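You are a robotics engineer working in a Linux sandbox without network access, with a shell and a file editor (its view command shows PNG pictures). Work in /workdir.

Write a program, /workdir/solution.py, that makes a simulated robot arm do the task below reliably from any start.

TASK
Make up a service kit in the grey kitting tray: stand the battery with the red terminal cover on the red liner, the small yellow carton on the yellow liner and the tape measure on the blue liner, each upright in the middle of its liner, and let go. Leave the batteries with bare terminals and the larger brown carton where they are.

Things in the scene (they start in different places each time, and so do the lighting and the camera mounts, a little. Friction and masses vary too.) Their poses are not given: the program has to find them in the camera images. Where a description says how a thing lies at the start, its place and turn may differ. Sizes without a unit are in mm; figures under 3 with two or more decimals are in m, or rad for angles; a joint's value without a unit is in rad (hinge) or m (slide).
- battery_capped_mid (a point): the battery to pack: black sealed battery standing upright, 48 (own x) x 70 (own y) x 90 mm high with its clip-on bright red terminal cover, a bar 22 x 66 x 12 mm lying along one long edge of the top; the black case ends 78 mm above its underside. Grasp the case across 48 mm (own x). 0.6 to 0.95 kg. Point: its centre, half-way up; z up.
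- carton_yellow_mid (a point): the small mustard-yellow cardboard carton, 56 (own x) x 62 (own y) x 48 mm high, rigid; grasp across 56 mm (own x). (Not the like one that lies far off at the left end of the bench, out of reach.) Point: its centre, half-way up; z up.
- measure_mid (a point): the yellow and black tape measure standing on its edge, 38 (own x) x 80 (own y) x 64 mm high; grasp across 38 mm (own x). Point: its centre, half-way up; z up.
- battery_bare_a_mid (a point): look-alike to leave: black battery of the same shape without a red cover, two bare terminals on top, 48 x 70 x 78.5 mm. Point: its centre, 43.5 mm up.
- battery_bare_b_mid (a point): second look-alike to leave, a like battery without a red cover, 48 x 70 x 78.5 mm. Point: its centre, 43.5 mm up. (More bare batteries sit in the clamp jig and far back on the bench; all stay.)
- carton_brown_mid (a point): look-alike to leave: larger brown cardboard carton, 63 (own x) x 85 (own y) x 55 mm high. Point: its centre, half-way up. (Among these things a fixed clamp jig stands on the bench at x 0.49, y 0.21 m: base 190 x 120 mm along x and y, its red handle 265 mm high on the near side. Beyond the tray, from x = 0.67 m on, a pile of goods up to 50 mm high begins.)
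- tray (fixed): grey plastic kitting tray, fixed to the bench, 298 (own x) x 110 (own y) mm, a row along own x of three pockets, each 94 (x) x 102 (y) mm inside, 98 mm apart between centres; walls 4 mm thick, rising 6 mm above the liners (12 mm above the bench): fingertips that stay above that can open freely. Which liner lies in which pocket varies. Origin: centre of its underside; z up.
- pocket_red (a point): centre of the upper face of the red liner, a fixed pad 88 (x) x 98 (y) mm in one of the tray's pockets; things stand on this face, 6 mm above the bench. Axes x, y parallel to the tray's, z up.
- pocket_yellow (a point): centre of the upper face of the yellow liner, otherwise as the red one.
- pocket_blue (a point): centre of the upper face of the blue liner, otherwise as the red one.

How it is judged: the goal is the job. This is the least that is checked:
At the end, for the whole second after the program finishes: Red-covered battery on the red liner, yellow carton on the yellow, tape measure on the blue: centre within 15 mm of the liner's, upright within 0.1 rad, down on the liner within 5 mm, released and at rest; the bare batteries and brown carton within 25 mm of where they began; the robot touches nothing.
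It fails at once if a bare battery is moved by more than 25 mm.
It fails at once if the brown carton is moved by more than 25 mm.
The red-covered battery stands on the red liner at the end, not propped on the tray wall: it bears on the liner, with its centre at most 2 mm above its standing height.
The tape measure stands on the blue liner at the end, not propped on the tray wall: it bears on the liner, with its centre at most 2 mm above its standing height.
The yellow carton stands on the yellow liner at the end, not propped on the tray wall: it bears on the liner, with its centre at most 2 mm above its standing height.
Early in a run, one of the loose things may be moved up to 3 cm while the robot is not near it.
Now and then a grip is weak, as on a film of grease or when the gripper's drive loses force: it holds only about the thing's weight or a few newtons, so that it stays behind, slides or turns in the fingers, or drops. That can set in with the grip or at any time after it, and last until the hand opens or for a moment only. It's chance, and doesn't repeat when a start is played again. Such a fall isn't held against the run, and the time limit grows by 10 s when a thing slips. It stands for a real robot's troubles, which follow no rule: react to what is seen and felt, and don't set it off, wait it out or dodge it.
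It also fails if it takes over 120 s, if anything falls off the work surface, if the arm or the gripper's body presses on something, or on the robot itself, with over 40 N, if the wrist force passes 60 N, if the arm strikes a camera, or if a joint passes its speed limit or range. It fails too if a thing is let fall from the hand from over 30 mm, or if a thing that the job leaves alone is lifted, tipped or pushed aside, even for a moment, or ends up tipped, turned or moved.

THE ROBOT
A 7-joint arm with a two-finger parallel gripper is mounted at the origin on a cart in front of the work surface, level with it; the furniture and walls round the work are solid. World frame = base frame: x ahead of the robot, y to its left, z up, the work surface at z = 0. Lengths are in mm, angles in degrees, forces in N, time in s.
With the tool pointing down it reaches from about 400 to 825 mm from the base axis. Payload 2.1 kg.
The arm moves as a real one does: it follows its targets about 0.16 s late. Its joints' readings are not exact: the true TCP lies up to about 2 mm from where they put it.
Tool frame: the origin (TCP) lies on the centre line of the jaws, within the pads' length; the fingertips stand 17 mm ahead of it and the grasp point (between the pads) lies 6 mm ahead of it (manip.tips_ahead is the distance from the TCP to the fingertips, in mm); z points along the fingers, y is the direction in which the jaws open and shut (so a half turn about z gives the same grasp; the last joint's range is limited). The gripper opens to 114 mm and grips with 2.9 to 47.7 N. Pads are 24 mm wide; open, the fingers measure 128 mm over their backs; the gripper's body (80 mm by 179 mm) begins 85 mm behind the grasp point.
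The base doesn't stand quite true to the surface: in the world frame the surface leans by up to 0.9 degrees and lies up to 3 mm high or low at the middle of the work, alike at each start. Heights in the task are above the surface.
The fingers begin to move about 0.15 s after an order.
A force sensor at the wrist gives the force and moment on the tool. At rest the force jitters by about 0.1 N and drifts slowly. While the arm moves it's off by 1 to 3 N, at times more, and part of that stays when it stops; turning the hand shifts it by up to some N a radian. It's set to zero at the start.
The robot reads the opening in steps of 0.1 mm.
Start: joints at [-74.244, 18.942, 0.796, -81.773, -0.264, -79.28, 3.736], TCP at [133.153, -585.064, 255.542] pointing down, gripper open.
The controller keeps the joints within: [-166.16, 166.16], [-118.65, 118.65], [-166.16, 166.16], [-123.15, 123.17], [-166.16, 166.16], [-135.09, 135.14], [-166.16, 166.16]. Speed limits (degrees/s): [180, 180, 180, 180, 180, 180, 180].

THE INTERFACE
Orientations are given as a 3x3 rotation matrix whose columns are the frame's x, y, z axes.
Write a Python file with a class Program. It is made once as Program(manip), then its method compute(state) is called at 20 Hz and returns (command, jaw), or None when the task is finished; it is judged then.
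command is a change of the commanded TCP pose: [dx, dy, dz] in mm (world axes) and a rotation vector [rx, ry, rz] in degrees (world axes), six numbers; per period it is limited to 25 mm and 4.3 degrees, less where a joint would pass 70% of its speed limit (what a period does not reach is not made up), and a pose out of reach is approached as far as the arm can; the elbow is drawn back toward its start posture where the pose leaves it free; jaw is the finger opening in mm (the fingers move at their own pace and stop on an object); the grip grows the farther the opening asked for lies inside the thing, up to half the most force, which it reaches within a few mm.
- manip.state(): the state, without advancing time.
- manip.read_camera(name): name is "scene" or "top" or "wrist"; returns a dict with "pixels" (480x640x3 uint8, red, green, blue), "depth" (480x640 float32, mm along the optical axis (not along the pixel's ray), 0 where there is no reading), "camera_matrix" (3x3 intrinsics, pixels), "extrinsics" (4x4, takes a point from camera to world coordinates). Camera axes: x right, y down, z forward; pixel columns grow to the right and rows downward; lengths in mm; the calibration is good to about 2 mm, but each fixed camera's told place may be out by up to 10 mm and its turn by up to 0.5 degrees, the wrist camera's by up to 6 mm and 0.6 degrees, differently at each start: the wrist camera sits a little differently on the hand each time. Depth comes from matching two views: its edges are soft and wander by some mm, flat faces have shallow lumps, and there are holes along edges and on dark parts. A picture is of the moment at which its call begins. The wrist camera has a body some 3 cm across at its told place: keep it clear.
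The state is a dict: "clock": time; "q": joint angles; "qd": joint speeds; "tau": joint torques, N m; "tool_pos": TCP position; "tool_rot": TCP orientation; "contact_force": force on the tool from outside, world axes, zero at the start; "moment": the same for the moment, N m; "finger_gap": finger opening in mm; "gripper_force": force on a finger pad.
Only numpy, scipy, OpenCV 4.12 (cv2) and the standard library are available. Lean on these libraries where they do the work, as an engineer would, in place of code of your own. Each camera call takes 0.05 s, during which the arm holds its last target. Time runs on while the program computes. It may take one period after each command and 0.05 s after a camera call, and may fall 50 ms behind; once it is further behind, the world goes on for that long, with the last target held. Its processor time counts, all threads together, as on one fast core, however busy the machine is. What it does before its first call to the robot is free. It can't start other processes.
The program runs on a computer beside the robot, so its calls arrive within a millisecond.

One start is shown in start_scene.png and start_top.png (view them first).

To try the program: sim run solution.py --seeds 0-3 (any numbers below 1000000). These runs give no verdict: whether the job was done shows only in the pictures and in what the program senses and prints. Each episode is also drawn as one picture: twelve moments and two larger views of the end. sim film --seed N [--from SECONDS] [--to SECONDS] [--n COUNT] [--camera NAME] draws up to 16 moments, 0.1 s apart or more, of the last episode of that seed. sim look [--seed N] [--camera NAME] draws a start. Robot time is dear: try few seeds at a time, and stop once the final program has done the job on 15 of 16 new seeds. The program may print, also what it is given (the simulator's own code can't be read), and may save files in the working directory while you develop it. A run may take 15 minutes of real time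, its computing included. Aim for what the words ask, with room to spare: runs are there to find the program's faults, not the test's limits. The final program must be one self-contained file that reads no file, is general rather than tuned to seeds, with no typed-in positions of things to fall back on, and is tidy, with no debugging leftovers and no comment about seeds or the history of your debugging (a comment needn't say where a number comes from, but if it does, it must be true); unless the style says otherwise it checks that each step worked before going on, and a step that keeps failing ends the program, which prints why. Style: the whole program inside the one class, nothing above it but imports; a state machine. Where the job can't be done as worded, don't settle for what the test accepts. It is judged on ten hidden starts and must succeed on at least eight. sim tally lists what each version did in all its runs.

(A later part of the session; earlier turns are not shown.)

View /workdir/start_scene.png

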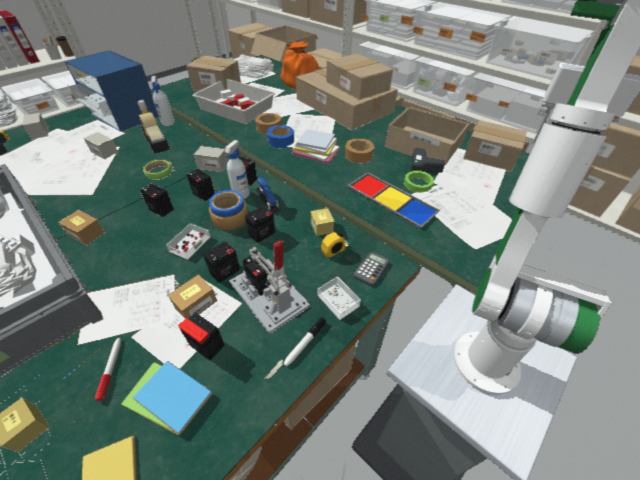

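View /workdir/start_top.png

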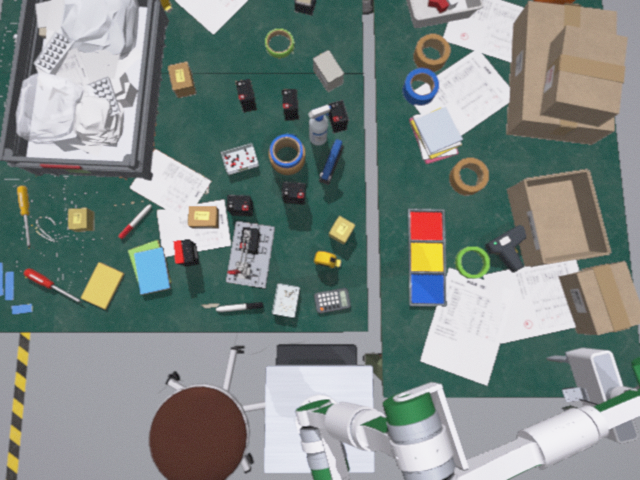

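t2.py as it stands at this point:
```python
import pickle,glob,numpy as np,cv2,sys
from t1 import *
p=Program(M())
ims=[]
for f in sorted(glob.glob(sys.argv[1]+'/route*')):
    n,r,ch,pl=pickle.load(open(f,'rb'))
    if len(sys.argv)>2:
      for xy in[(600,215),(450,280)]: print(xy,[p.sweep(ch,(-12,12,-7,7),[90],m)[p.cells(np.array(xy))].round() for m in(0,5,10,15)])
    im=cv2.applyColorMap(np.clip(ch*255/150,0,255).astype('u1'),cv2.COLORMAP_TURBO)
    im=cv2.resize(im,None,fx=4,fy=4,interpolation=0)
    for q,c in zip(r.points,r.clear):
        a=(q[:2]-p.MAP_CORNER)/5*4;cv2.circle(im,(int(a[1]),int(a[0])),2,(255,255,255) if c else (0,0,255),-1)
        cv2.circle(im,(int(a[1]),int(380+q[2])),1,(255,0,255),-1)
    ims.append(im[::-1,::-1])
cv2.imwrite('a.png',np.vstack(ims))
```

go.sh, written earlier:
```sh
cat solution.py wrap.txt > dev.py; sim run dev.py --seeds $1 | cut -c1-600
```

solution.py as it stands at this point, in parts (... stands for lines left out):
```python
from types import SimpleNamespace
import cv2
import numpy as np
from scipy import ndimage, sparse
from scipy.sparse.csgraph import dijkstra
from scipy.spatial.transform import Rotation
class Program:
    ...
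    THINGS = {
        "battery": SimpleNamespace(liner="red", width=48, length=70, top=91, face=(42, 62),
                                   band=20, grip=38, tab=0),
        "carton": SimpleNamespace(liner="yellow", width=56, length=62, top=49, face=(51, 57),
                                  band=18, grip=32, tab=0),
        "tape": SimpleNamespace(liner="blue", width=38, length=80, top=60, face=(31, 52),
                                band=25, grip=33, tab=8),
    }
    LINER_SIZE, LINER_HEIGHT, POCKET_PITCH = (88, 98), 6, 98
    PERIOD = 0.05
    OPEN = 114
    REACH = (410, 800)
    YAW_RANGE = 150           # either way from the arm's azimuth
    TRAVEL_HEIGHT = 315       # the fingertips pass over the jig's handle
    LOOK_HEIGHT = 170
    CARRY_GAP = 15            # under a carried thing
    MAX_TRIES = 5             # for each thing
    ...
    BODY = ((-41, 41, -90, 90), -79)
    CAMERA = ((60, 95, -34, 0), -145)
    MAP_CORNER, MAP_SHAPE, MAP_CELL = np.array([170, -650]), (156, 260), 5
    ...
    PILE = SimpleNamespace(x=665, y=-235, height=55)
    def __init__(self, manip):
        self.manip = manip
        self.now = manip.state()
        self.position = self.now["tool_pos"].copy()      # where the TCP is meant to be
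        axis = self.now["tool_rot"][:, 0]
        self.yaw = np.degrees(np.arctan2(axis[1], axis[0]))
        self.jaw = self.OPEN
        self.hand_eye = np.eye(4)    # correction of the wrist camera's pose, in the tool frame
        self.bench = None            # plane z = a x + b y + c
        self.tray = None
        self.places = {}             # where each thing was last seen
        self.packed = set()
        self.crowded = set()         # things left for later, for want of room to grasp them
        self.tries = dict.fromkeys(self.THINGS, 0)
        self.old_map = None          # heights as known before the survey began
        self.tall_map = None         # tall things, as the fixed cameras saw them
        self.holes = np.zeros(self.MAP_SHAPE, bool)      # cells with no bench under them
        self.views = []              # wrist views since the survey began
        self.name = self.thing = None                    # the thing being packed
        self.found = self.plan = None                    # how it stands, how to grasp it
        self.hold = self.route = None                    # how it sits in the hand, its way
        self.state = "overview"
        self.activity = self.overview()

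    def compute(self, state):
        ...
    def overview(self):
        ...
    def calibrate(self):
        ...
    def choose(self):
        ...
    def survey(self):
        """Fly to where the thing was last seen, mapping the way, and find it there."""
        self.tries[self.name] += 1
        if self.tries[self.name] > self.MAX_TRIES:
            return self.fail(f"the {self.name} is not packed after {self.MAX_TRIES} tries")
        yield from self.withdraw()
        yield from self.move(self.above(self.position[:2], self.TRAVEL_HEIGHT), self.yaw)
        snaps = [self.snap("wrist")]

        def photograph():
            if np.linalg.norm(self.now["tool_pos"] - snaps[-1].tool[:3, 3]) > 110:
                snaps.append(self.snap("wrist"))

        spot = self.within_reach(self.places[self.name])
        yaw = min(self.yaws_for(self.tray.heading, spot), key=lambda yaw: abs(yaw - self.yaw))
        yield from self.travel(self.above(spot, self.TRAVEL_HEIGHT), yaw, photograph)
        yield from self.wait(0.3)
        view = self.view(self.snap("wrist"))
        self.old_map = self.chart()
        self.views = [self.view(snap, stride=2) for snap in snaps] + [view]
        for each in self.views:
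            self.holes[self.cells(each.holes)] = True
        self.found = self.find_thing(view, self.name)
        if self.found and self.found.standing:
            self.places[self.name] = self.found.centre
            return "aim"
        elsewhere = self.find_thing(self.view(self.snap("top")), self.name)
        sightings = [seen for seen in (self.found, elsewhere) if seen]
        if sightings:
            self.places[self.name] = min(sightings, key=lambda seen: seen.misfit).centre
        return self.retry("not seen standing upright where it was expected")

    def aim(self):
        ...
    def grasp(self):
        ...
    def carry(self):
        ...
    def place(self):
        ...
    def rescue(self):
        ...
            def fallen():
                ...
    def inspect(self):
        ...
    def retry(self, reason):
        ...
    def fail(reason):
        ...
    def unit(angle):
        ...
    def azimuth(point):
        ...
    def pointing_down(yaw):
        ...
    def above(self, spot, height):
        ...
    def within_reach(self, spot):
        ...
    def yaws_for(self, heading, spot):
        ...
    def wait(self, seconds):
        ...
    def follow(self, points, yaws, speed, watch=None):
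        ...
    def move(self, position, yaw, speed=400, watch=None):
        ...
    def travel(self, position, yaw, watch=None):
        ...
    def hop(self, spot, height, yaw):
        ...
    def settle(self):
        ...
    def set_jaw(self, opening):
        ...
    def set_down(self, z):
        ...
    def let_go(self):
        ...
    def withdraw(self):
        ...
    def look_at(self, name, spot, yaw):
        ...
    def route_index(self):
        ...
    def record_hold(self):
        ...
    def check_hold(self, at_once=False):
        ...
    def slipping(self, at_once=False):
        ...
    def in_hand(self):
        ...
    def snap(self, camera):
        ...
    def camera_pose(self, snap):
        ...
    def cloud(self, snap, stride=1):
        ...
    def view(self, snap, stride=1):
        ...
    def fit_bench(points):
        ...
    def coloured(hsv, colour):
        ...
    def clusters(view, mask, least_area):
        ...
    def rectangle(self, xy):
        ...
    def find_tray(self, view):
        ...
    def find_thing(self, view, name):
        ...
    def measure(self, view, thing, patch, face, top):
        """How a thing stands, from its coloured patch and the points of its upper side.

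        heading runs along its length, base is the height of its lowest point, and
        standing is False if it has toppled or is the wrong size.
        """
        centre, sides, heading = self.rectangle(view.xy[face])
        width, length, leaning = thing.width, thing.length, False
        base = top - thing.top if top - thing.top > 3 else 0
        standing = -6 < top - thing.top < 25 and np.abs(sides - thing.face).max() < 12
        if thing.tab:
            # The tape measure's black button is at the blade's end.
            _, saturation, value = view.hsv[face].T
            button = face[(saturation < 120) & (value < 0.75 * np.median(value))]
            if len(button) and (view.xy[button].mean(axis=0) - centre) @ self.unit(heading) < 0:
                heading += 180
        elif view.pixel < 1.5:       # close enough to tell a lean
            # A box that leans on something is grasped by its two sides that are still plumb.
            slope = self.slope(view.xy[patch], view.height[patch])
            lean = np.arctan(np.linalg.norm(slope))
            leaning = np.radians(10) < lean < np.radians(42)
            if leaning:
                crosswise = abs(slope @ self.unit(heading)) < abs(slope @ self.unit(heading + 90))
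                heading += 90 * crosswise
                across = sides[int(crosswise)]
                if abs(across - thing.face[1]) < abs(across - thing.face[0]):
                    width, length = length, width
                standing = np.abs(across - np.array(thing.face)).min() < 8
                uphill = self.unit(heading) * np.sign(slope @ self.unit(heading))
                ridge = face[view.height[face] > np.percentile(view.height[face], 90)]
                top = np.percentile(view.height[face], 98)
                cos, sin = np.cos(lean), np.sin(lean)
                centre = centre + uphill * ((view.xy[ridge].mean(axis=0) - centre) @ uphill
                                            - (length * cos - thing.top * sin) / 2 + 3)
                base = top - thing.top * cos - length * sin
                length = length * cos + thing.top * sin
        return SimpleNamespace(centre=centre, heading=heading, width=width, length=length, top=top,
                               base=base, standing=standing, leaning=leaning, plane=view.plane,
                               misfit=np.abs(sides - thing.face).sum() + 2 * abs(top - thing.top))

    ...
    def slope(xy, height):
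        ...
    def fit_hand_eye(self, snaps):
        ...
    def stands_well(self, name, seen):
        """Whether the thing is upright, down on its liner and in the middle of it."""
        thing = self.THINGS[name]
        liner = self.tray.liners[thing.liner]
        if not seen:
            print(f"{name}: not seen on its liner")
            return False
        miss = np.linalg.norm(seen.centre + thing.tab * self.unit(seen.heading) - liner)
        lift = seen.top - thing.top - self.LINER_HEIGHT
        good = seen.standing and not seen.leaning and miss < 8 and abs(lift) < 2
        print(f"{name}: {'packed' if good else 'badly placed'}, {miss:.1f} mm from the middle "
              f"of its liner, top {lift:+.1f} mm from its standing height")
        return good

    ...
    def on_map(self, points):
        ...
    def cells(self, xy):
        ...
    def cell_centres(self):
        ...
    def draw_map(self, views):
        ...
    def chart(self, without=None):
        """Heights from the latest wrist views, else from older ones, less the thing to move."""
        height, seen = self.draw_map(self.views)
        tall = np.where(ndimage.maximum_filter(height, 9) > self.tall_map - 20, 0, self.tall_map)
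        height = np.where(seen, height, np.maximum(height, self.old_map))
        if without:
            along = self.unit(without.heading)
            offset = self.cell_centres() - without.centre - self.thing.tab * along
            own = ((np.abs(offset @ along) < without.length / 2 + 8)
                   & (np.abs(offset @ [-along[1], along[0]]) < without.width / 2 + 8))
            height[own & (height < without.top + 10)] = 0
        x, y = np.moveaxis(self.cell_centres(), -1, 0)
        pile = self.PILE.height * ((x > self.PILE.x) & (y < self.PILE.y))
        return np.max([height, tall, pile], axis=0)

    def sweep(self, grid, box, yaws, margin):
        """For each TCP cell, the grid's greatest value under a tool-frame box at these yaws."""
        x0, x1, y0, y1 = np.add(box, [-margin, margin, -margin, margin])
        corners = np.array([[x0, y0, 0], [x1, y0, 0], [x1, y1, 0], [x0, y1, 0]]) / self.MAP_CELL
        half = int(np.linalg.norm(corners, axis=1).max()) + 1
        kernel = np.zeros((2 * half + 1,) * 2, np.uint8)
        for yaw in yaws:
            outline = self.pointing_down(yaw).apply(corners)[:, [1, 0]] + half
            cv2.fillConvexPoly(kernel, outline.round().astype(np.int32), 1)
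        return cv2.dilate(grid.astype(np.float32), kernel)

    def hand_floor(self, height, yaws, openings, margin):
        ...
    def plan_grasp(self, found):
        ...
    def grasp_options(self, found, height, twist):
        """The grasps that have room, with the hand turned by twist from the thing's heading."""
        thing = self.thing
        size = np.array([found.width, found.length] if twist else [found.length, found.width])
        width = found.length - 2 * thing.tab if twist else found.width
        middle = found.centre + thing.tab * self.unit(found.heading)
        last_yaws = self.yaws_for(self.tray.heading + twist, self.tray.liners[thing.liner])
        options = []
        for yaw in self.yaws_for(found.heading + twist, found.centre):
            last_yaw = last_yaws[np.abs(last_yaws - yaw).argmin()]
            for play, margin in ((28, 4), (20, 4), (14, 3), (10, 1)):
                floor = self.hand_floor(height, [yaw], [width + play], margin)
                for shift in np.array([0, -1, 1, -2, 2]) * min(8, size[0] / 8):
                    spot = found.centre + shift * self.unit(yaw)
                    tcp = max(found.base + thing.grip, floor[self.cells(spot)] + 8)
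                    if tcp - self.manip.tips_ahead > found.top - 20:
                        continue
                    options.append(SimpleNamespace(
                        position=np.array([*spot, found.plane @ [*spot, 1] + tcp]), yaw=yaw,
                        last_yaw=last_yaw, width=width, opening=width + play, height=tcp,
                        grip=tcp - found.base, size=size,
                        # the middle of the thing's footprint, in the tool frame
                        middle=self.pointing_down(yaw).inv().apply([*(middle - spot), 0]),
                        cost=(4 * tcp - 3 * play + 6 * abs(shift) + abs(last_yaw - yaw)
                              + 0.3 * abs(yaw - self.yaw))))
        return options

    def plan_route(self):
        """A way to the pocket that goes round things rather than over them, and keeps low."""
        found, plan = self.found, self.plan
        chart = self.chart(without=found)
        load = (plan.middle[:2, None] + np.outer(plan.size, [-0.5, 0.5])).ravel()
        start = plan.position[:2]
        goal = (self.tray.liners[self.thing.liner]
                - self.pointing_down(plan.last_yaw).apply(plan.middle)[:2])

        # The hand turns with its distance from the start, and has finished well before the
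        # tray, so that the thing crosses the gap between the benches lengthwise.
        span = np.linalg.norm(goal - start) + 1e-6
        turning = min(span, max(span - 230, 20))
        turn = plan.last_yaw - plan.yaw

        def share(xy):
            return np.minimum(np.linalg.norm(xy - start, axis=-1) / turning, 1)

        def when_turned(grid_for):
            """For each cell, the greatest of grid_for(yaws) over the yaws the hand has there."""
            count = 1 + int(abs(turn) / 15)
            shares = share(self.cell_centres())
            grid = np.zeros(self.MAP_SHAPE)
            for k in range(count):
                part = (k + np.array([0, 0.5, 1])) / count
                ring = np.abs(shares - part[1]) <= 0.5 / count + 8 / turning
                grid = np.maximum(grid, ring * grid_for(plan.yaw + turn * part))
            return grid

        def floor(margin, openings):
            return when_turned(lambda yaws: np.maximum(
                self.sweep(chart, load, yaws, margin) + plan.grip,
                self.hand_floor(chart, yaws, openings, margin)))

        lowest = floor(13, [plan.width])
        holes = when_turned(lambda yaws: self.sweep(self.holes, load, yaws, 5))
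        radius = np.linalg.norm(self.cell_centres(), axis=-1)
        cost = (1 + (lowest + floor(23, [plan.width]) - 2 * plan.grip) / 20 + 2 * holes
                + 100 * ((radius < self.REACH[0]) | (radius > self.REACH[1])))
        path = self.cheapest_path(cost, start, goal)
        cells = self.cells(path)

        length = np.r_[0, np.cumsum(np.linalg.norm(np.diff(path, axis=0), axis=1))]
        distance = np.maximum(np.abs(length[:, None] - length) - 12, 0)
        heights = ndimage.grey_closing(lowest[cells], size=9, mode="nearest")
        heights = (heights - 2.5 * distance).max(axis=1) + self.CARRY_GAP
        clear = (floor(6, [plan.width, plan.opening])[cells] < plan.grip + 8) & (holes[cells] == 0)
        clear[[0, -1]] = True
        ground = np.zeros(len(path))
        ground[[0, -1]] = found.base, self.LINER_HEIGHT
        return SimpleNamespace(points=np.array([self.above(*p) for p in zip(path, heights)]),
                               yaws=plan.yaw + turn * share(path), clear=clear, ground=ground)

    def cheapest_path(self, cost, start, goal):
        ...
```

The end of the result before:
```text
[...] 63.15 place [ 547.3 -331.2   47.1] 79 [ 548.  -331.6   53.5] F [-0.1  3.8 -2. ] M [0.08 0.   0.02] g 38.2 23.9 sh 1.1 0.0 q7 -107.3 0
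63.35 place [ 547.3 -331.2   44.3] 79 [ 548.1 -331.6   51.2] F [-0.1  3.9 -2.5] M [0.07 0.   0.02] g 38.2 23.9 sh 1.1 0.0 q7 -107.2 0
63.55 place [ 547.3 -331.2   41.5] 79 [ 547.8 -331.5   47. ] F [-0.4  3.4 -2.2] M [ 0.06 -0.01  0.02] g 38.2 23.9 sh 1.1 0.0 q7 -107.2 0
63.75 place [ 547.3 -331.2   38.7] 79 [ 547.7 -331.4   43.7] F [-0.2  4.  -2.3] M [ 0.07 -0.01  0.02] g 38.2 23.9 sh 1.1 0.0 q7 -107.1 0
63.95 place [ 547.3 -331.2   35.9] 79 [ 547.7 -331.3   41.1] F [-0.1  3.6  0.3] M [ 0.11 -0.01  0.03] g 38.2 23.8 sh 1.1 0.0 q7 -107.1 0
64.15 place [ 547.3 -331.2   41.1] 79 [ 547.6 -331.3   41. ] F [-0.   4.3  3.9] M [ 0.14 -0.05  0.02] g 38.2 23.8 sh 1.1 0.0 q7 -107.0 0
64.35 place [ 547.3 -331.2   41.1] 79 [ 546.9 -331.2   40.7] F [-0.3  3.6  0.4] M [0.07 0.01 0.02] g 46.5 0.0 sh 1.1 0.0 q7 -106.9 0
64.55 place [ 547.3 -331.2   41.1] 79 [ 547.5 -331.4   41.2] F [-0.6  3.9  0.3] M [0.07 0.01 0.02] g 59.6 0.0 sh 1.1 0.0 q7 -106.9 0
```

```bash
cd /workdir; python3 - <<'E'
s=open('solution.py').read()
def rep(a,b,n=1):
    global s
    assert s.count(a)==n,(s.count(a),a)
    s=s.replace(a,b)
rep('''                heading += 180
''','''                heading += 180
            centre = centre + thing.tab * self.unit(heading)
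''')
rep('seen.centre + thing.tab * self.unit(seen.heading) - liner','seen.centre - liner')
rep('''        size = np.array([found.width, found.length] if twist else [found.length, found.width])
        width = found.length - 2 * thing.tab if twist else found.width
        middle = found.centre + thing.tab * self.unit(found.heading)
''','''        length, width = (found.width, found.length) if twist else (found.length, found.width)
''')
rep('min(8, size[0] / 8)','min(8, length / 8)')
rep('''                        grip=tcp - found.base, size=size,
                        # the middle of the thing's footprint, in the tool frame
                        middle=self.pointing_down(yaw).inv().apply([*(middle - spot), 0]),
''','''                        grip=tcp - found.base, length=length, shift=shift,
''')
rep('''        load = (plan.middle[:2, None] + np.outer(plan.size, [-0.5, 0.5])).ravel()
''','''        load = (-plan.shift - plan.length / 2, -plan.shift + plan.length / 2,
                -plan.width / 2, plan.width / 2)
''')
rep('''        goal = (self.tray.liners[self.thing.liner]
                - self.pointing_down(plan.last_yaw).apply(plan.middle)[:2])
''','''        goal = self.tray.liners[self.thing.liner] + plan.shift * self.unit(plan.last_yaw)
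''')
a=s.index('        if without:');b=s.index('        x, y = np.moveaxis(self.cell_centres(), -1, 0)\n        pile')
s=s[:a]+'''        if without:
            height[self.footprint(without, 8) & (height < without.top + 10)] = 0
        if self.tape and self.name != "tape":     # it needs more room than its round case shows
            height = np.maximum(height, self.footprint(self.tape, 0) * (self.tape.top + 4))
'''+s[b:]
rep('''    def sweep(self''','''    def footprint(self, found, margin):
        offset = self.cell_centres() - found.centre
        return ((np.abs(offset @ self.unit(found.heading)) < found.length / 2 + margin)
                & (np.abs(offset @ self.unit(found.heading + 90)) < found.width / 2 + margin))

    def sweep(self''')
rep('''            self.holes[self.cells(each.holes)] = True
''','''            self.holes[self.cells(each.holes)] = True
        tapes = [self.find_thing(each, "tape") for each in self.views]
        self.tape = min((tape for tape in tapes if tape and tape.standing),
                        key=lambda tape: tape.misfit, default=None)
''')
rep('''        self.views = []  ''','''        self.tape = None             # the tape measure, if the survey saw it
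        self.views = []  ''')
open('solution.py','w').write(s)
E
sed -i "s/s.plan.middle.round()/s.plan.shift/" wrap.txt; awk 'length>100' solution.py
cat solution.py wrap.txt > dev2.py; cat >> dev2.py <<'E'
_Q=Program
class Program(_Q):
    def grasp_options(s,f,h,t): return _Q.grasp_options(s,f,h,t) if t else []
E
rm -rf d/r1*; (sh go.sh 100 > o1.txt; sim run dev2.py --seeds 102 | cut -c1-500 > o2.txt); cat o1.txt o2.txt; python3 t2.py $(grep -o 'd/r[0-9]*' o1.txt)
```

View /workdir/a.png

```text
seed 100: ran (72.28 s, 1.83 s of it while the program computed)
  peaks (forces smoothed over 0.04 s; joint_speed as a share of its limit): {'wrist_N': 8.55, 'joint_speed': 0.45}
  printed:
    d/r156733751
       plan yaw -26->-101 open 76 h 38 [638. -38.] 0 top 91.9 maxz 67
       SLIP t=13.0 [638. -38.  57.] shift 5.1 sag 3.8 gap 47.9/47.9 force 23.8/23.8
    battery: the grip is failing, putting it down
       down dz 14.3 peak 7.4 gap 47.9 shift 21.6
       plan yaw -27->-101 open 76 h 38 [641. -37.] 0 top 91.8 maxz 67
       down dz -1.5 peak 11.6 gap 47.9 shift 0.9
    battery: packed, 1.2 mm from the middle of its liner, top +0.6 mm from its standing height
       plan yaw 30->79 open 84 h 32 [558.  54.] 0.0 top 49.3 maxz 60
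       down dz -1.1 peak 9.6 gap 55.6 shift 1.0
    carton: packed, 1.4 mm from the middle of its liner, top -0.1 mm from its standing height
       plan yaw -7->-11 open 108 h 33 [609. 238.] 0.0 top 60.6 maxz 90
       down dz 0.8 peak 6.7 gap 76.4 shift 1.0
    tape: packed, 0.3 mm from the middle of its liner, top +0.3 mm from its standing height
    battery: packed, 1.8 mm from the middle of its liner, top +0.7 mm from its standing height
    carton: packed, 1.5 mm from the middle of its liner, top -0.1 mm from its standing height
    calibrate@0.0 choose@4.7 survey@4.9 aim@6.8 grasp@8.9 carry@12.6 rescue@13.0 survey@14.7 aim@17.7 grasp@19.3 carry@22.7 place@26.1 inspect@28.7 choose@30.7 survey@30.8 aim@32.8 grasp@35.3 carry@39.3 place@42.5 inspect@45.1 choose@47.2 survey@47.3 aim@50.2 grasp@51.6 carry@58.3 place@63.1 inspect@66.8 choose@70.9 done@71.0
    [ 3.9 -0.8  0. ] [  9.8 -13.8  -7.9]
seed 100 drawn, picture: /workdir/pics/film_36_100.png
1 run
seed 102: ran (65.0 s, 1.45 s of it while the program computed)
  peaks (forces smoothed over 0.04 s; joint_speed as a share of its limit): {'wrist_N': 9.6, 'joint_speed': 0.58}
  printed:
    d/r158083399
       plan yaw 1->-5 open 108 h 33 [611. -67.] 0.0 top 60.7 maxz 69
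       down dz -1.5 peak 8.8 gap 78.8 shift 1.0
    tape: packed, 1.3 mm from the middle of its liner, top +0.4 mm from its standing height
       plan yaw -78->-5 open 98 h 38 [603. 316.] 0.0 top 92.1 maxz 129
       down dz 0.4 peak 8.2 gap 69.9 shift 1.0
    battery: packed, 2.2 mm from the middle of its liner, top +0.8 mm from its standing height
       plan yaw -48->-5 open 90 h 32 [507. 355.] 0.0 top 49.5 maxz 123
       down dz -2.0 peak 6.7 gap 61.9 shift 1.0
    carton: packed, 1.3 mm from the middle of its liner, top +0.1 mm from its standing height
    battery: packed, 2.0 mm from the middle of its liner, top +0.8 mm from its standing height
    tape: packed, 1.1 mm from the middle of its liner, top +0.5 mm from its standing height
    calibrate@0.0 choose@4.8 survey@5.0 aim@6.9 grasp@8.7 carry@12.1 place@15.3 inspect@18.1 choose@20.1 survey@20.2 aim@23.6 grasp@25.1 carry@29.6 place@35.9 inspect@38.7 choose@40.7 survey@40.8 aim@44.2 grasp@45.6 carry@50.2 place@56.6 inspect@59.5 choose@63.6 done@63.7
    [-2.2 -0.3  0. ] [  9.6 -13.8 -14.8]
seed 102 drawn, picture: /workdir/pics/film_37_102.png
1 run
```

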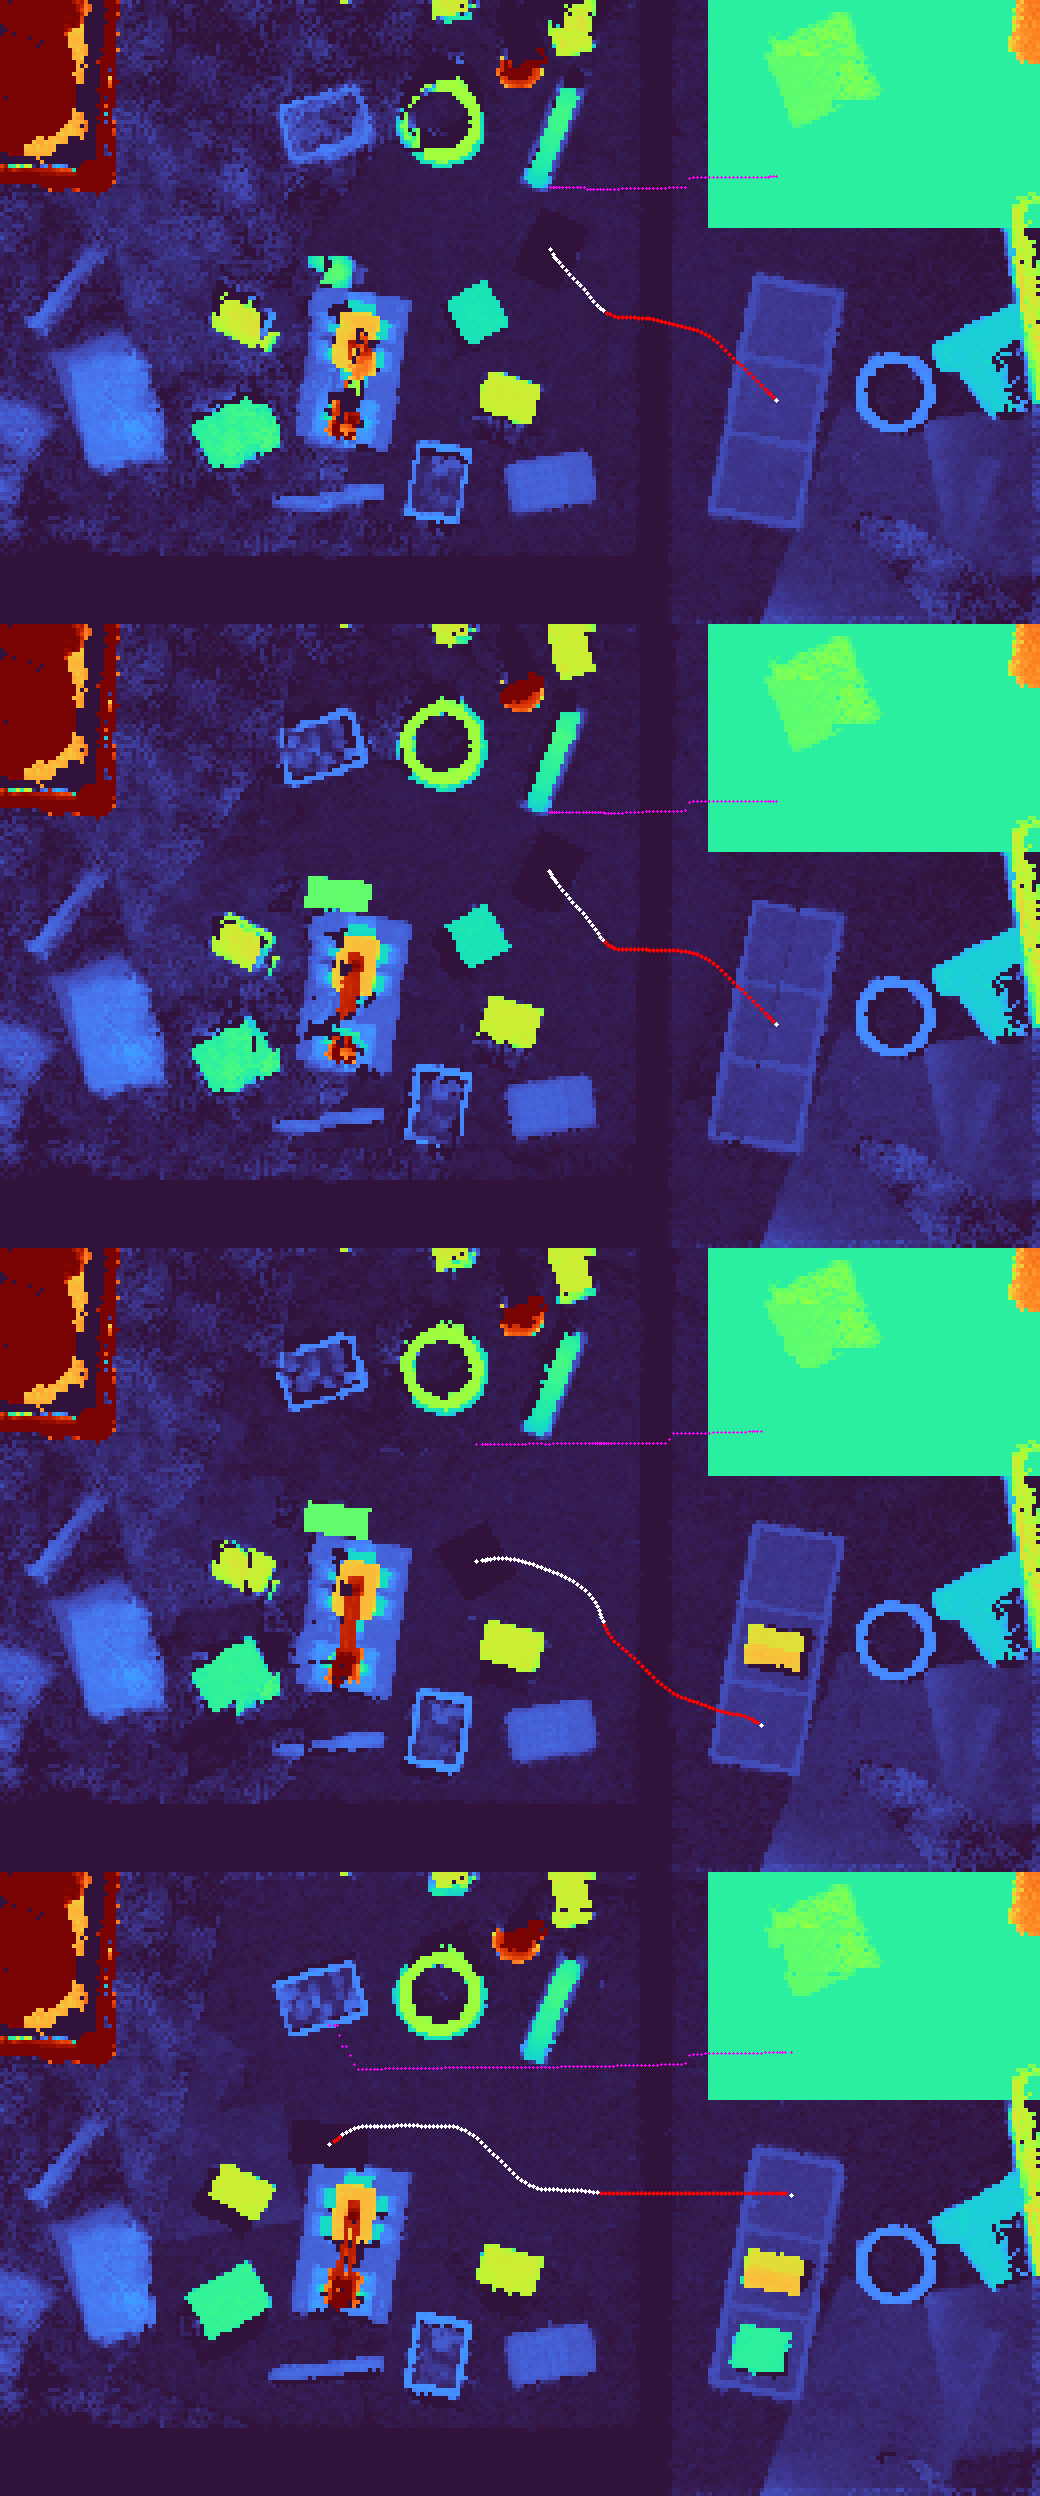

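```bash
cd /workdir; rm -rf d/r1*; md5sum solution.py; sim run solution.py --seeds 200-203 | tee f1.txt
```

```text
6f87ddc15e19ec36ecc4855fb8a34d3d  solution.py
seed 200: ran (58.91 s, 1.36 s of it while the program computed)
  peaks (forces smoothed over 0.04 s; joint_speed as a share of its limit): {'wrist_N': 8.01, 'joint_speed': 0.45}
  printed:
    battery: packed, 2.6 mm from the middle of its liner, top +0.4 mm from its standing height
    tape: packed, 0.4 mm from the middle of its liner, top +0.1 mm from its standing height
    carton: packed, 0.3 mm from the middle of its liner, top -0.2 mm from its standing height
    battery: packed, 2.4 mm from the middle of its liner, top +0.4 mm from its standing height
    tape: packed, 0.2 mm from the middle of its liner, top +0.1 mm from its standing height
seed 201: ran (66.27 s, 1.32 s of it while the program computed)
  peaks (forces smoothed over 0.04 s; joint_speed as a share of its limit): {'wrist_N': 9.36, 'joint_speed': 0.6}
  printed:
    carton: packed, 1.9 mm from the middle of its liner, top -0.3 mm from its standing height
    tape: packed, 1.6 mm from the middle of its liner, top +0.0 mm from its standing height
    battery: packed, 0.5 mm from the middle of its liner, top -0.1 mm from its standing height
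    carton: packed, 1.0 mm from the middle of its liner, top -0.4 mm from its standing height
    tape: packed, 1.1 mm from the middle of its liner, top -0.1 mm from its standing height
seed 202: ran (63.38 s, 1.27 s of it while the program computed)
  peaks (forces smoothed over 0.04 s; joint_speed as a share of its limit): {'wrist_N': 7.63, 'joint_speed': 0.44}
  printed:
    battery: packed, 0.6 mm from the middle of its liner, top +0.4 mm from its standing height
    carton: packed, 0.6 mm from the middle of its liner, top -0.2 mm from its standing height
    tape: packed, 0.7 mm from the middle of its liner, top +0.2 mm from its standing height
    battery: packed, 0.9 mm from the middle of its liner, top +0.3 mm from its standing height
    carton: packed, 0.9 mm from the middle of its liner, top -0.2 mm from its standing height
seed 203: ran (62.87 s, 1.37 s of it while the program computed)
  peaks (forces smoothed over 0.04 s; joint_speed as a share of its limit): {'wrist_N': 16.16, 'joint_speed': 0.48}
  printed:
    tape: packed, 0.6 mm from the middle of its liner, top +0.3 mm from its standing height
    carton: packed, 1.0 mm from the middle of its liner, top -0.1 mm from its standing height
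    battery: packed, 0.5 mm from the middle of its liner, top +0.6 mm from its standing height
    carton: packed, 1.3 mm from the middle of its liner, top -0.1 mm from its standing height
    tape: packed, 0.3 mm from the middle of its liner, top +0.2 mm from its standing height
seed 200 drawn, picture: /workdir/pics/film_41_200.png
seed 201 drawn, picture: /workdir/pics/film_41_201.png
seed 202 drawn, picture: /workdir/pics/film_41_202.png
seed 203 drawn, picture: /workdir/pics/film_41_203.png
4 run
```

```bash
cd /workdir; sim run solution.py --seeds 204-207 | tee f2.txt; sim film --seed 203 --from 4.5 --to 62.8 --n 2 --camera top; python3 -c "
import cv2,glob,os;f=max(glob.glob('pics/part*'),key=os.path.getmtime);print(f,cv2.imread(f).shape)"
```

```text
seed 204: ran (67.59 s, 1.34 s of it while the program computed)
  peaks (forces smoothed over 0.04 s; joint_speed as a share of its limit): {'wrist_N': 11.08, 'joint_speed': 0.45}
  printed:
    carton: packed, 0.5 mm from the middle of its liner, top +0.0 mm from its standing height
    battery: packed, 0.9 mm from the middle of its liner, top +0.6 mm from its standing height
    tape: packed, 0.3 mm from the middle of its liner, top +0.5 mm from its standing height
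    battery: packed, 0.8 mm from the middle of its liner, top +0.8 mm from its standing height
    carton: packed, 0.6 mm from the middle of its liner, top +0.0 mm from its standing height
seed 205: ran (65.41 s, 1.21 s of it while the program computed)
  peaks (forces smoothed over 0.04 s; joint_speed as a share of its limit): {'wrist_N': 7.19, 'joint_speed': 0.45}
  printed:
    battery: packed, 0.3 mm from the middle of its liner, top +0.1 mm from its standing height
    carton: packed, 1.0 mm from the middle of its liner, top -0.3 mm from its standing height
    tape: packed, 1.0 mm from the middle of its liner, top -0.0 mm from its standing height
    battery: packed, 0.2 mm from the middle of its liner, top +0.1 mm from its standing height
    carton: packed, 1.2 mm from the middle of its liner, top -0.3 mm from its standing height
seed 206: ran (57.98 s, 1.23 s of it while the program computed)
  peaks (forces smoothed over 0.04 s; joint_speed as a share of its limit): {'wrist_N': 8.84, 'joint_speed': 0.44}
  printed:
    tape: packed, 1.5 mm from the middle of its liner, top +0.3 mm from its standing height
    carton: packed, 0.8 mm from the middle of its liner, top -0.1 mm from its standing height
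    battery: packed, 1.1 mm from the middle of its liner, top +0.8 mm from its standing height
    carton: packed, 1.0 mm from the middle of its liner, top +0.0 mm from its standing height
    tape: packed, 1.3 mm from the middle of its liner, top +0.4 mm from its standing height
seed 207: ran (60.35 s, 1.25 s of it while the program computed)
  peaks (forces smoothed over 0.04 s; joint_speed as a share of its limit): {'wrist_N': 10.42, 'joint_speed': 0.44}
  printed:
    battery: packed, 0.9 mm from the middle of its liner, top +0.7 mm from its standing height
    carton: packed, 1.6 mm from the middle of its liner, top +0.0 mm from its standing height
    tape: packed, 0.5 mm from the middle of its liner, top +0.4 mm from its standing height
    battery: packed, 0.4 mm from the middle of its liner, top +0.7 mm from its standing height
    carton: packed, 1.7 mm from the middle of its liner, top -0.0 mm from its standing height
seed 204 drawn, picture: /workdir/pics/film_45_204.png
seed 205 drawn, picture: /workdir/pics/film_45_205.png
seed 206 drawn, picture: /workdir/pics/film_45_206.png
seed 207 drawn, picture: /workdir/pics/film_45_207.png
4 run
picture: /workdir/pics/part_3_203.png
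pics/part_3_203.png (450, 1200, 3)
```

```bash
cd /workdir; sim run solution.py --seeds 208-211 | tee f3.txt | grep -v "packed, \|drawn"; cat > diff.py <<'E'
import cv2,re,subprocess,sys,numpy as np
txt=''.join(open(f).read() for f in sys.argv[1:]);T=[]
for s,t in re.findall(r'seed (\d+): \w+.*?\(([\d.]+) s',txt):
    o=subprocess.run(f'sim film --seed {s} --from 4.5 --to {float(t)-.1} --n 2 --camera top',shell=True,capture_output=True,text=True).stdout
    im=cv2.imread(o.split()[-1]);a,b=im[120:320,130:460],im[120:320,730:1060]
    d=np.clip(cv2.absdiff(a,b).astype(int)*4,0,255).astype('u1');r=np.hstack([a,b,d]);cv2.putText(r,s,(665,15),0,.5,(0,255,255));T.append(r)
T=[np.hstack(T[i:i+2]) for i in range(0,len(T),2)]
cv2.imwrite('a.png',np.vstack(T))
E
python3 diff.py f1.txt f2.txt f3.txt
```

View /workdir/a.png

```text
seed 208: ran (66.42 s, 1.32 s of it while the program computed)
  peaks (forces smoothed over 0.04 s; joint_speed as a share of its limit): {'wrist_N': 10.09, 'joint_speed': 0.45}
  printed:
seed 209: ran (58.31 s, 1.31 s of it while the program computed)
  peaks (forces smoothed over 0.04 s; joint_speed as a share of its limit): {'wrist_N': 9.96, 'joint_speed': 0.44}
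  printed:
seed 210: ran (73.8 s, 1.85 s of it while the program computed)
  peaks (forces smoothed over 0.04 s; joint_speed as a share of its limit): {'wrist_N': 8.48, 'joint_speed': 0.52}
  printed:
    battery: the grip is failing, putting it down
seed 211: ran (58.22 s, 1.37 s of it while the program computed)
  peaks (forces smoothed over 0.04 s; joint_speed as a share of its limit): {'wrist_N': 9.39, 'joint_speed': 0.45}
  printed:
4 run
```

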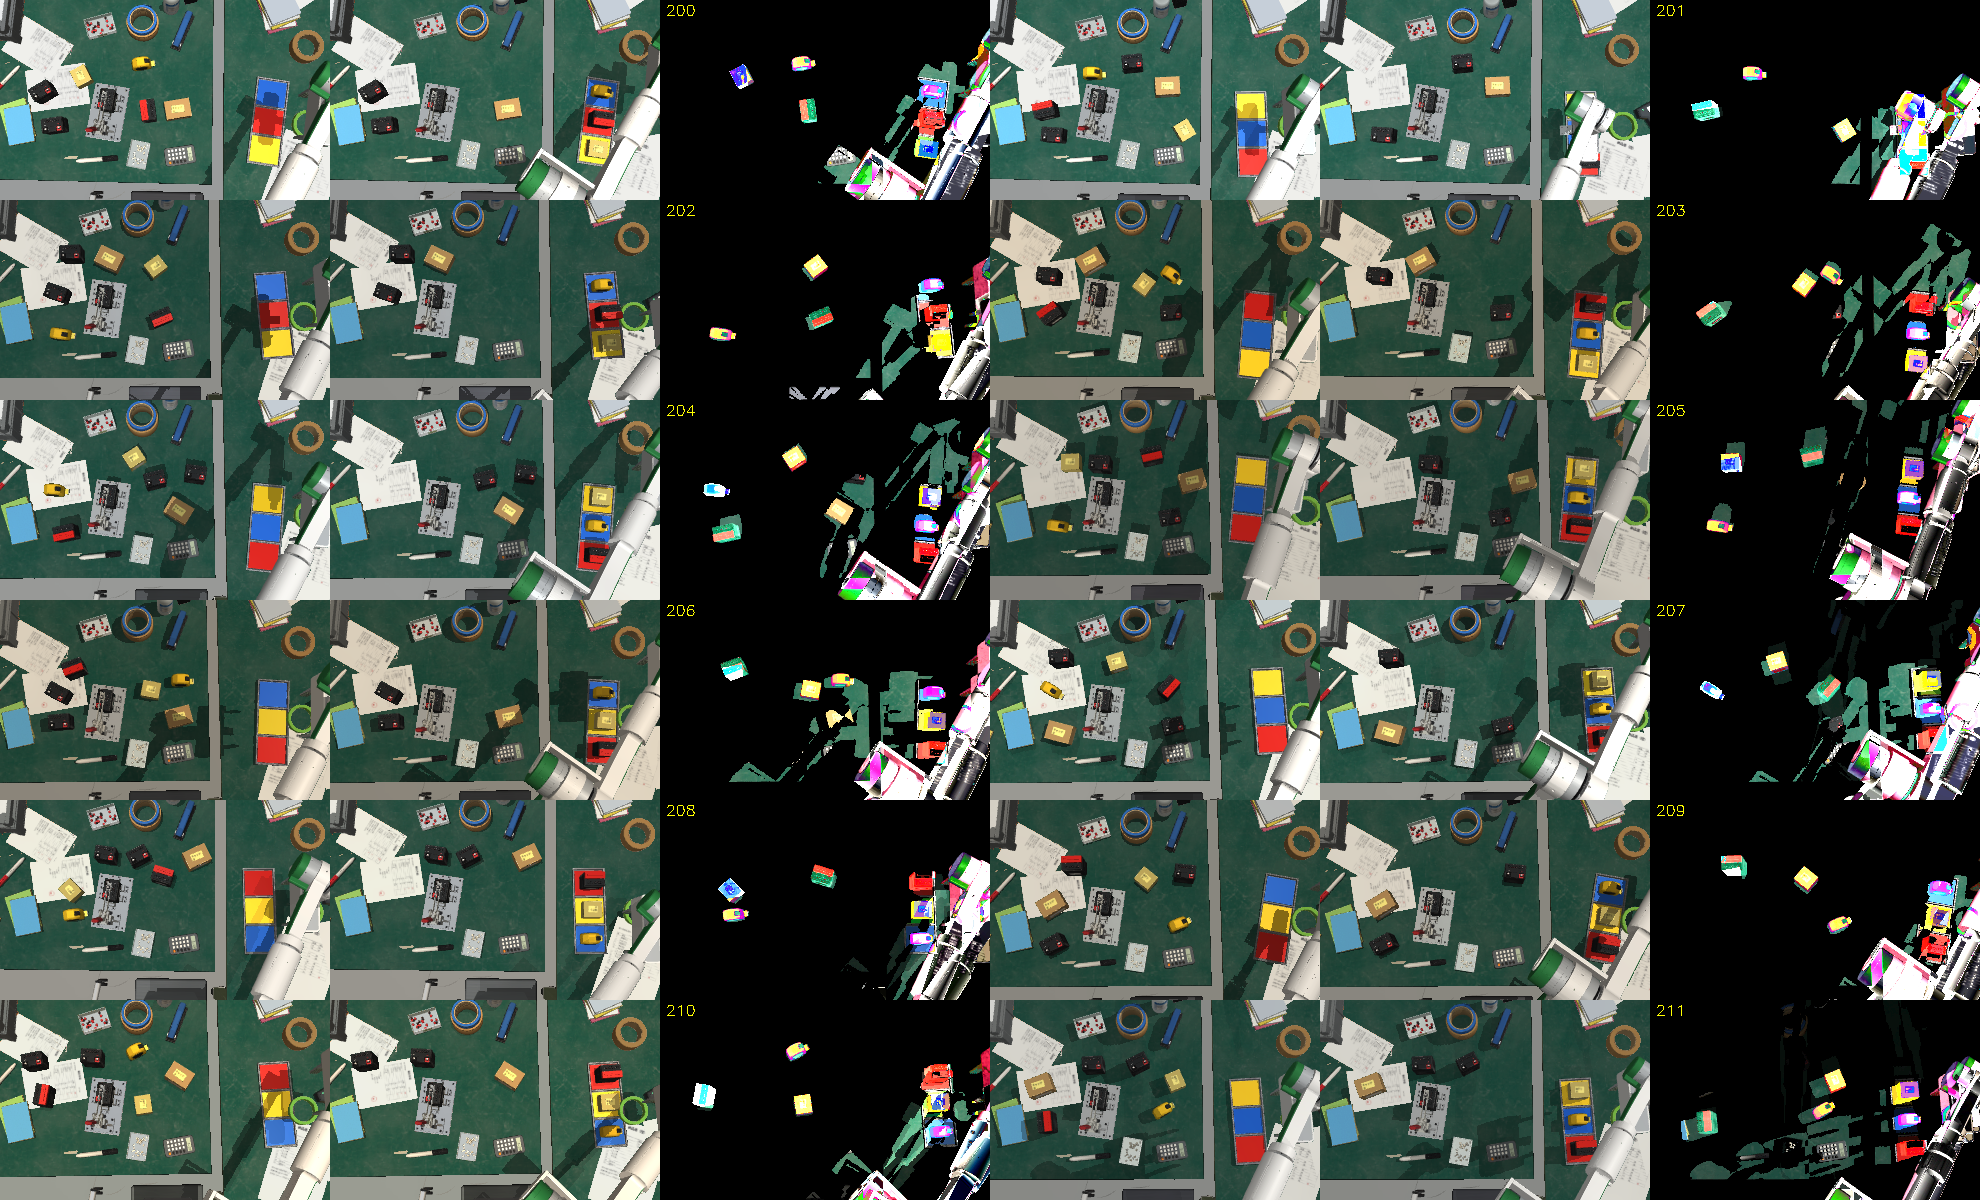

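```bash
cd /workdir; sim run solution.py --seeds 212-215 | tee f4.txt | grep -v drawn; python3 diff.py f4.txt; grep -c "packed, " f3.txt; cat f[1-4].txt | grep -o "packed, [0-9.]*" | sort -k2 -n | tail -1; cat f[1-4].txt | grep -o "top [-+0-9.]*" | sort -k2 -g | sed -n '1p;$p'; sim tally; md5sum solution.py
```

View /workdir/a.png

```text
seed 212: ran (68.68 s, 1.63 s of it while the program computed)
  peaks (forces smoothed over 0.04 s; joint_speed as a share of its limit): {'wrist_N': 9.1, 'joint_speed': 0.45}
  printed:
    carton: packed, 1.7 mm from the middle of its liner, top -0.4 mm from its standing height
    tape: packed, 1.0 mm from the middle of its liner, top -0.1 mm from its standing height
    battery: packed, 0.4 mm from the middle of its liner, top -0.1 mm from its standing height
    carton: packed, 1.9 mm from the middle of its liner, top -0.4 mm from its standing height
    tape: packed, 0.6 mm from the middle of its liner, top -0.2 mm from its standing height
seed 213: ran (62.5 s, 1.4 s of it while the program computed)
  peaks (forces smoothed over 0.04 s; joint_speed as a share of its limit): {'wrist_N': 10.56, 'joint_speed': 0.45}
  printed:
    tape: packed, 1.0 mm from the middle of its liner, top +0.7 mm from its standing height
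    carton: packed, 0.4 mm from the middle of its liner, top +0.2 mm from its standing height
    battery: packed, 0.9 mm from the middle of its liner, top +1.0 mm from its standing height
    carton: packed, 0.2 mm from the middle of its liner, top +0.2 mm from its standing height
    tape: packed, 0.5 mm from the middle of its liner, top +0.7 mm from its standing height
seed 214: ran (64.82 s, 1.37 s of it while the program computed)
  peaks (forces smoothed over 0.04 s; joint_speed as a share of its limit): {'wrist_N': 9.1, 'joint_speed': 0.53}
  printed:
    battery: packed, 1.4 mm from the middle of its liner, top +0.9 mm from its standing height
    carton: packed, 1.1 mm from the middle of its liner, top +0.3 mm from its standing height
    tape: packed, 1.1 mm from the middle of its liner, top +0.6 mm from its standing height
    battery: packed, 1.3 mm from the middle of its liner, top +0.9 mm from its standing height
    carton: packed, 0.6 mm from the middle of its liner, top +0.2 mm from its standing height
seed 215: ran (61.07 s, 1.37 s of it while the program computed)
  peaks (forces smoothed over 0.04 s; joint_speed as a share of its limit): {'wrist_N': 10.42, 'joint_speed': 0.45}
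  printed:
    carton: packed, 2.1 mm from the middle of its liner, top -0.3 mm from its standing height
    tape: packed, 0.5 mm from the middle of its liner, top +0.1 mm from its standing height
    battery: packed, 1.0 mm from the middle of its liner, top +0.4 mm from its standing height
    carton: packed, 2.4 mm from the middle of its liner, top -0.3 mm from its standing height
    tape: packed, 0.1 mm from the middle of its liner, top +0.1 mm from its standing height
4 run
20
packed, 3.4
top -0.4
top +1.0
versions 1-4: 13 runs
version 5, probe.py: 1 runs, on seeds 2; peak wrist force 10 N, highest fall 0 mm, largest shift of a thing to be left alone 0 mm
version 6, probe.py: 1 runs, on seeds 2; peak wrist force 28 N, highest fall 0 mm, largest shift of a thing to be left alone 0 mm
version 7, dev.py: 4 runs, on seeds 10-13; peak wrist force 13 N, highest fall 0 mm, largest shift of a thing to be left alone 0 mm
version 8, dev2.py: 4 runs, on seeds 20-23; peak wrist force 10 N, highest fall 13 mm, largest shift of a thing to be left alone 0 mm
version 9, dev2.py: 3 runs, on seeds 30-32; peak wrist force 15 N, highest fall 63 mm, largest shift of a thing to be left alone 0 mm
version 10, dev2.py: 3 runs, on seeds 30,32-33; peak wrist force 13 N, highest fall 15 mm, largest shift of a thing to be left alone 0 mm
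version 11, solution.py: 4 runs, on seeds 100-103; peak wrist force 10 N, highest fall 0 mm, largest shift of a thing to be left alone 0 mm
version 12, dev.py: 1 runs, on seeds 100; peak wrist force 8 N, highest fall 0 mm, largest shift of a thing to be left alone 0 mm
version 13, dev2.py: 1 runs, on seeds 102; peak wrist force 3 N, highest fall 0 mm, largest shift of a thing to be left alone 0 mm
version 14, dev.py: 1 runs, on seeds 100; peak wrist force 9 N, highest fall 0 mm, largest shift of a thing to be left alone 0 mm
version 15, dev2.py: 1 runs, on seeds 102; peak wrist force 10 N, highest fall 0 mm, largest shift of a thing to be left alone 0 mm
version 16, solution.py as it stands: 16 runs, on seeds 200-215; peak wrist force 16 N, highest fall 0 mm, largest shift of a thing to be left alone 0 mm
6f87ddc15e19ec36ecc4855fb8a34d3d  solution.py
```

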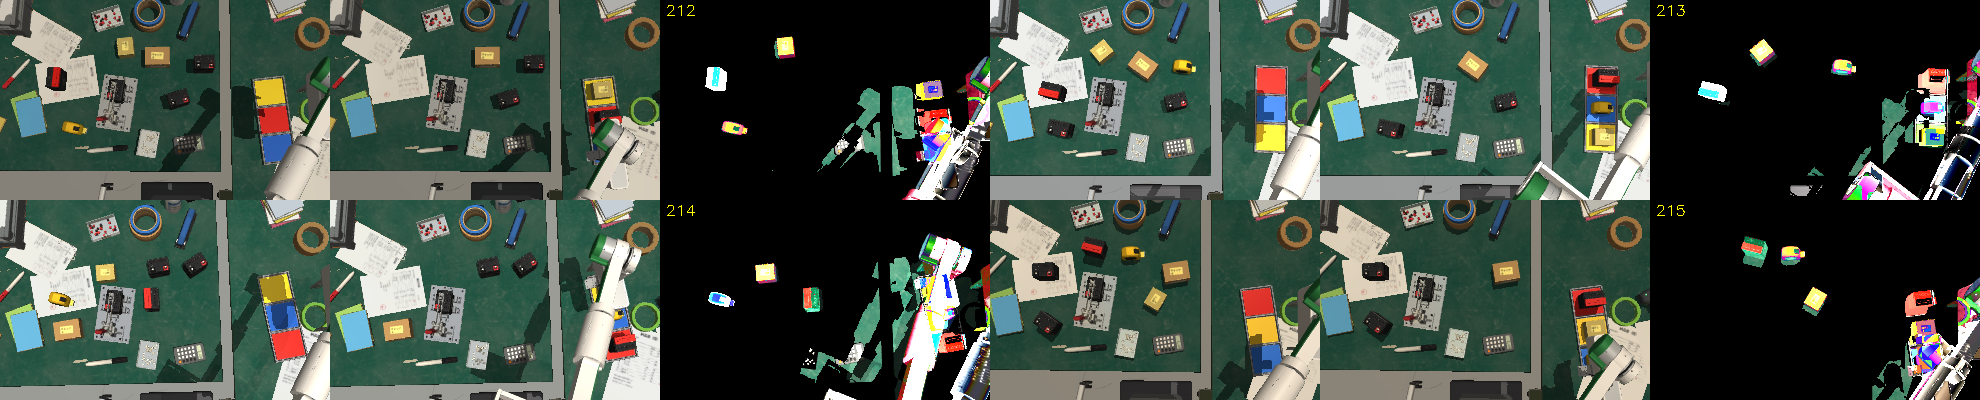

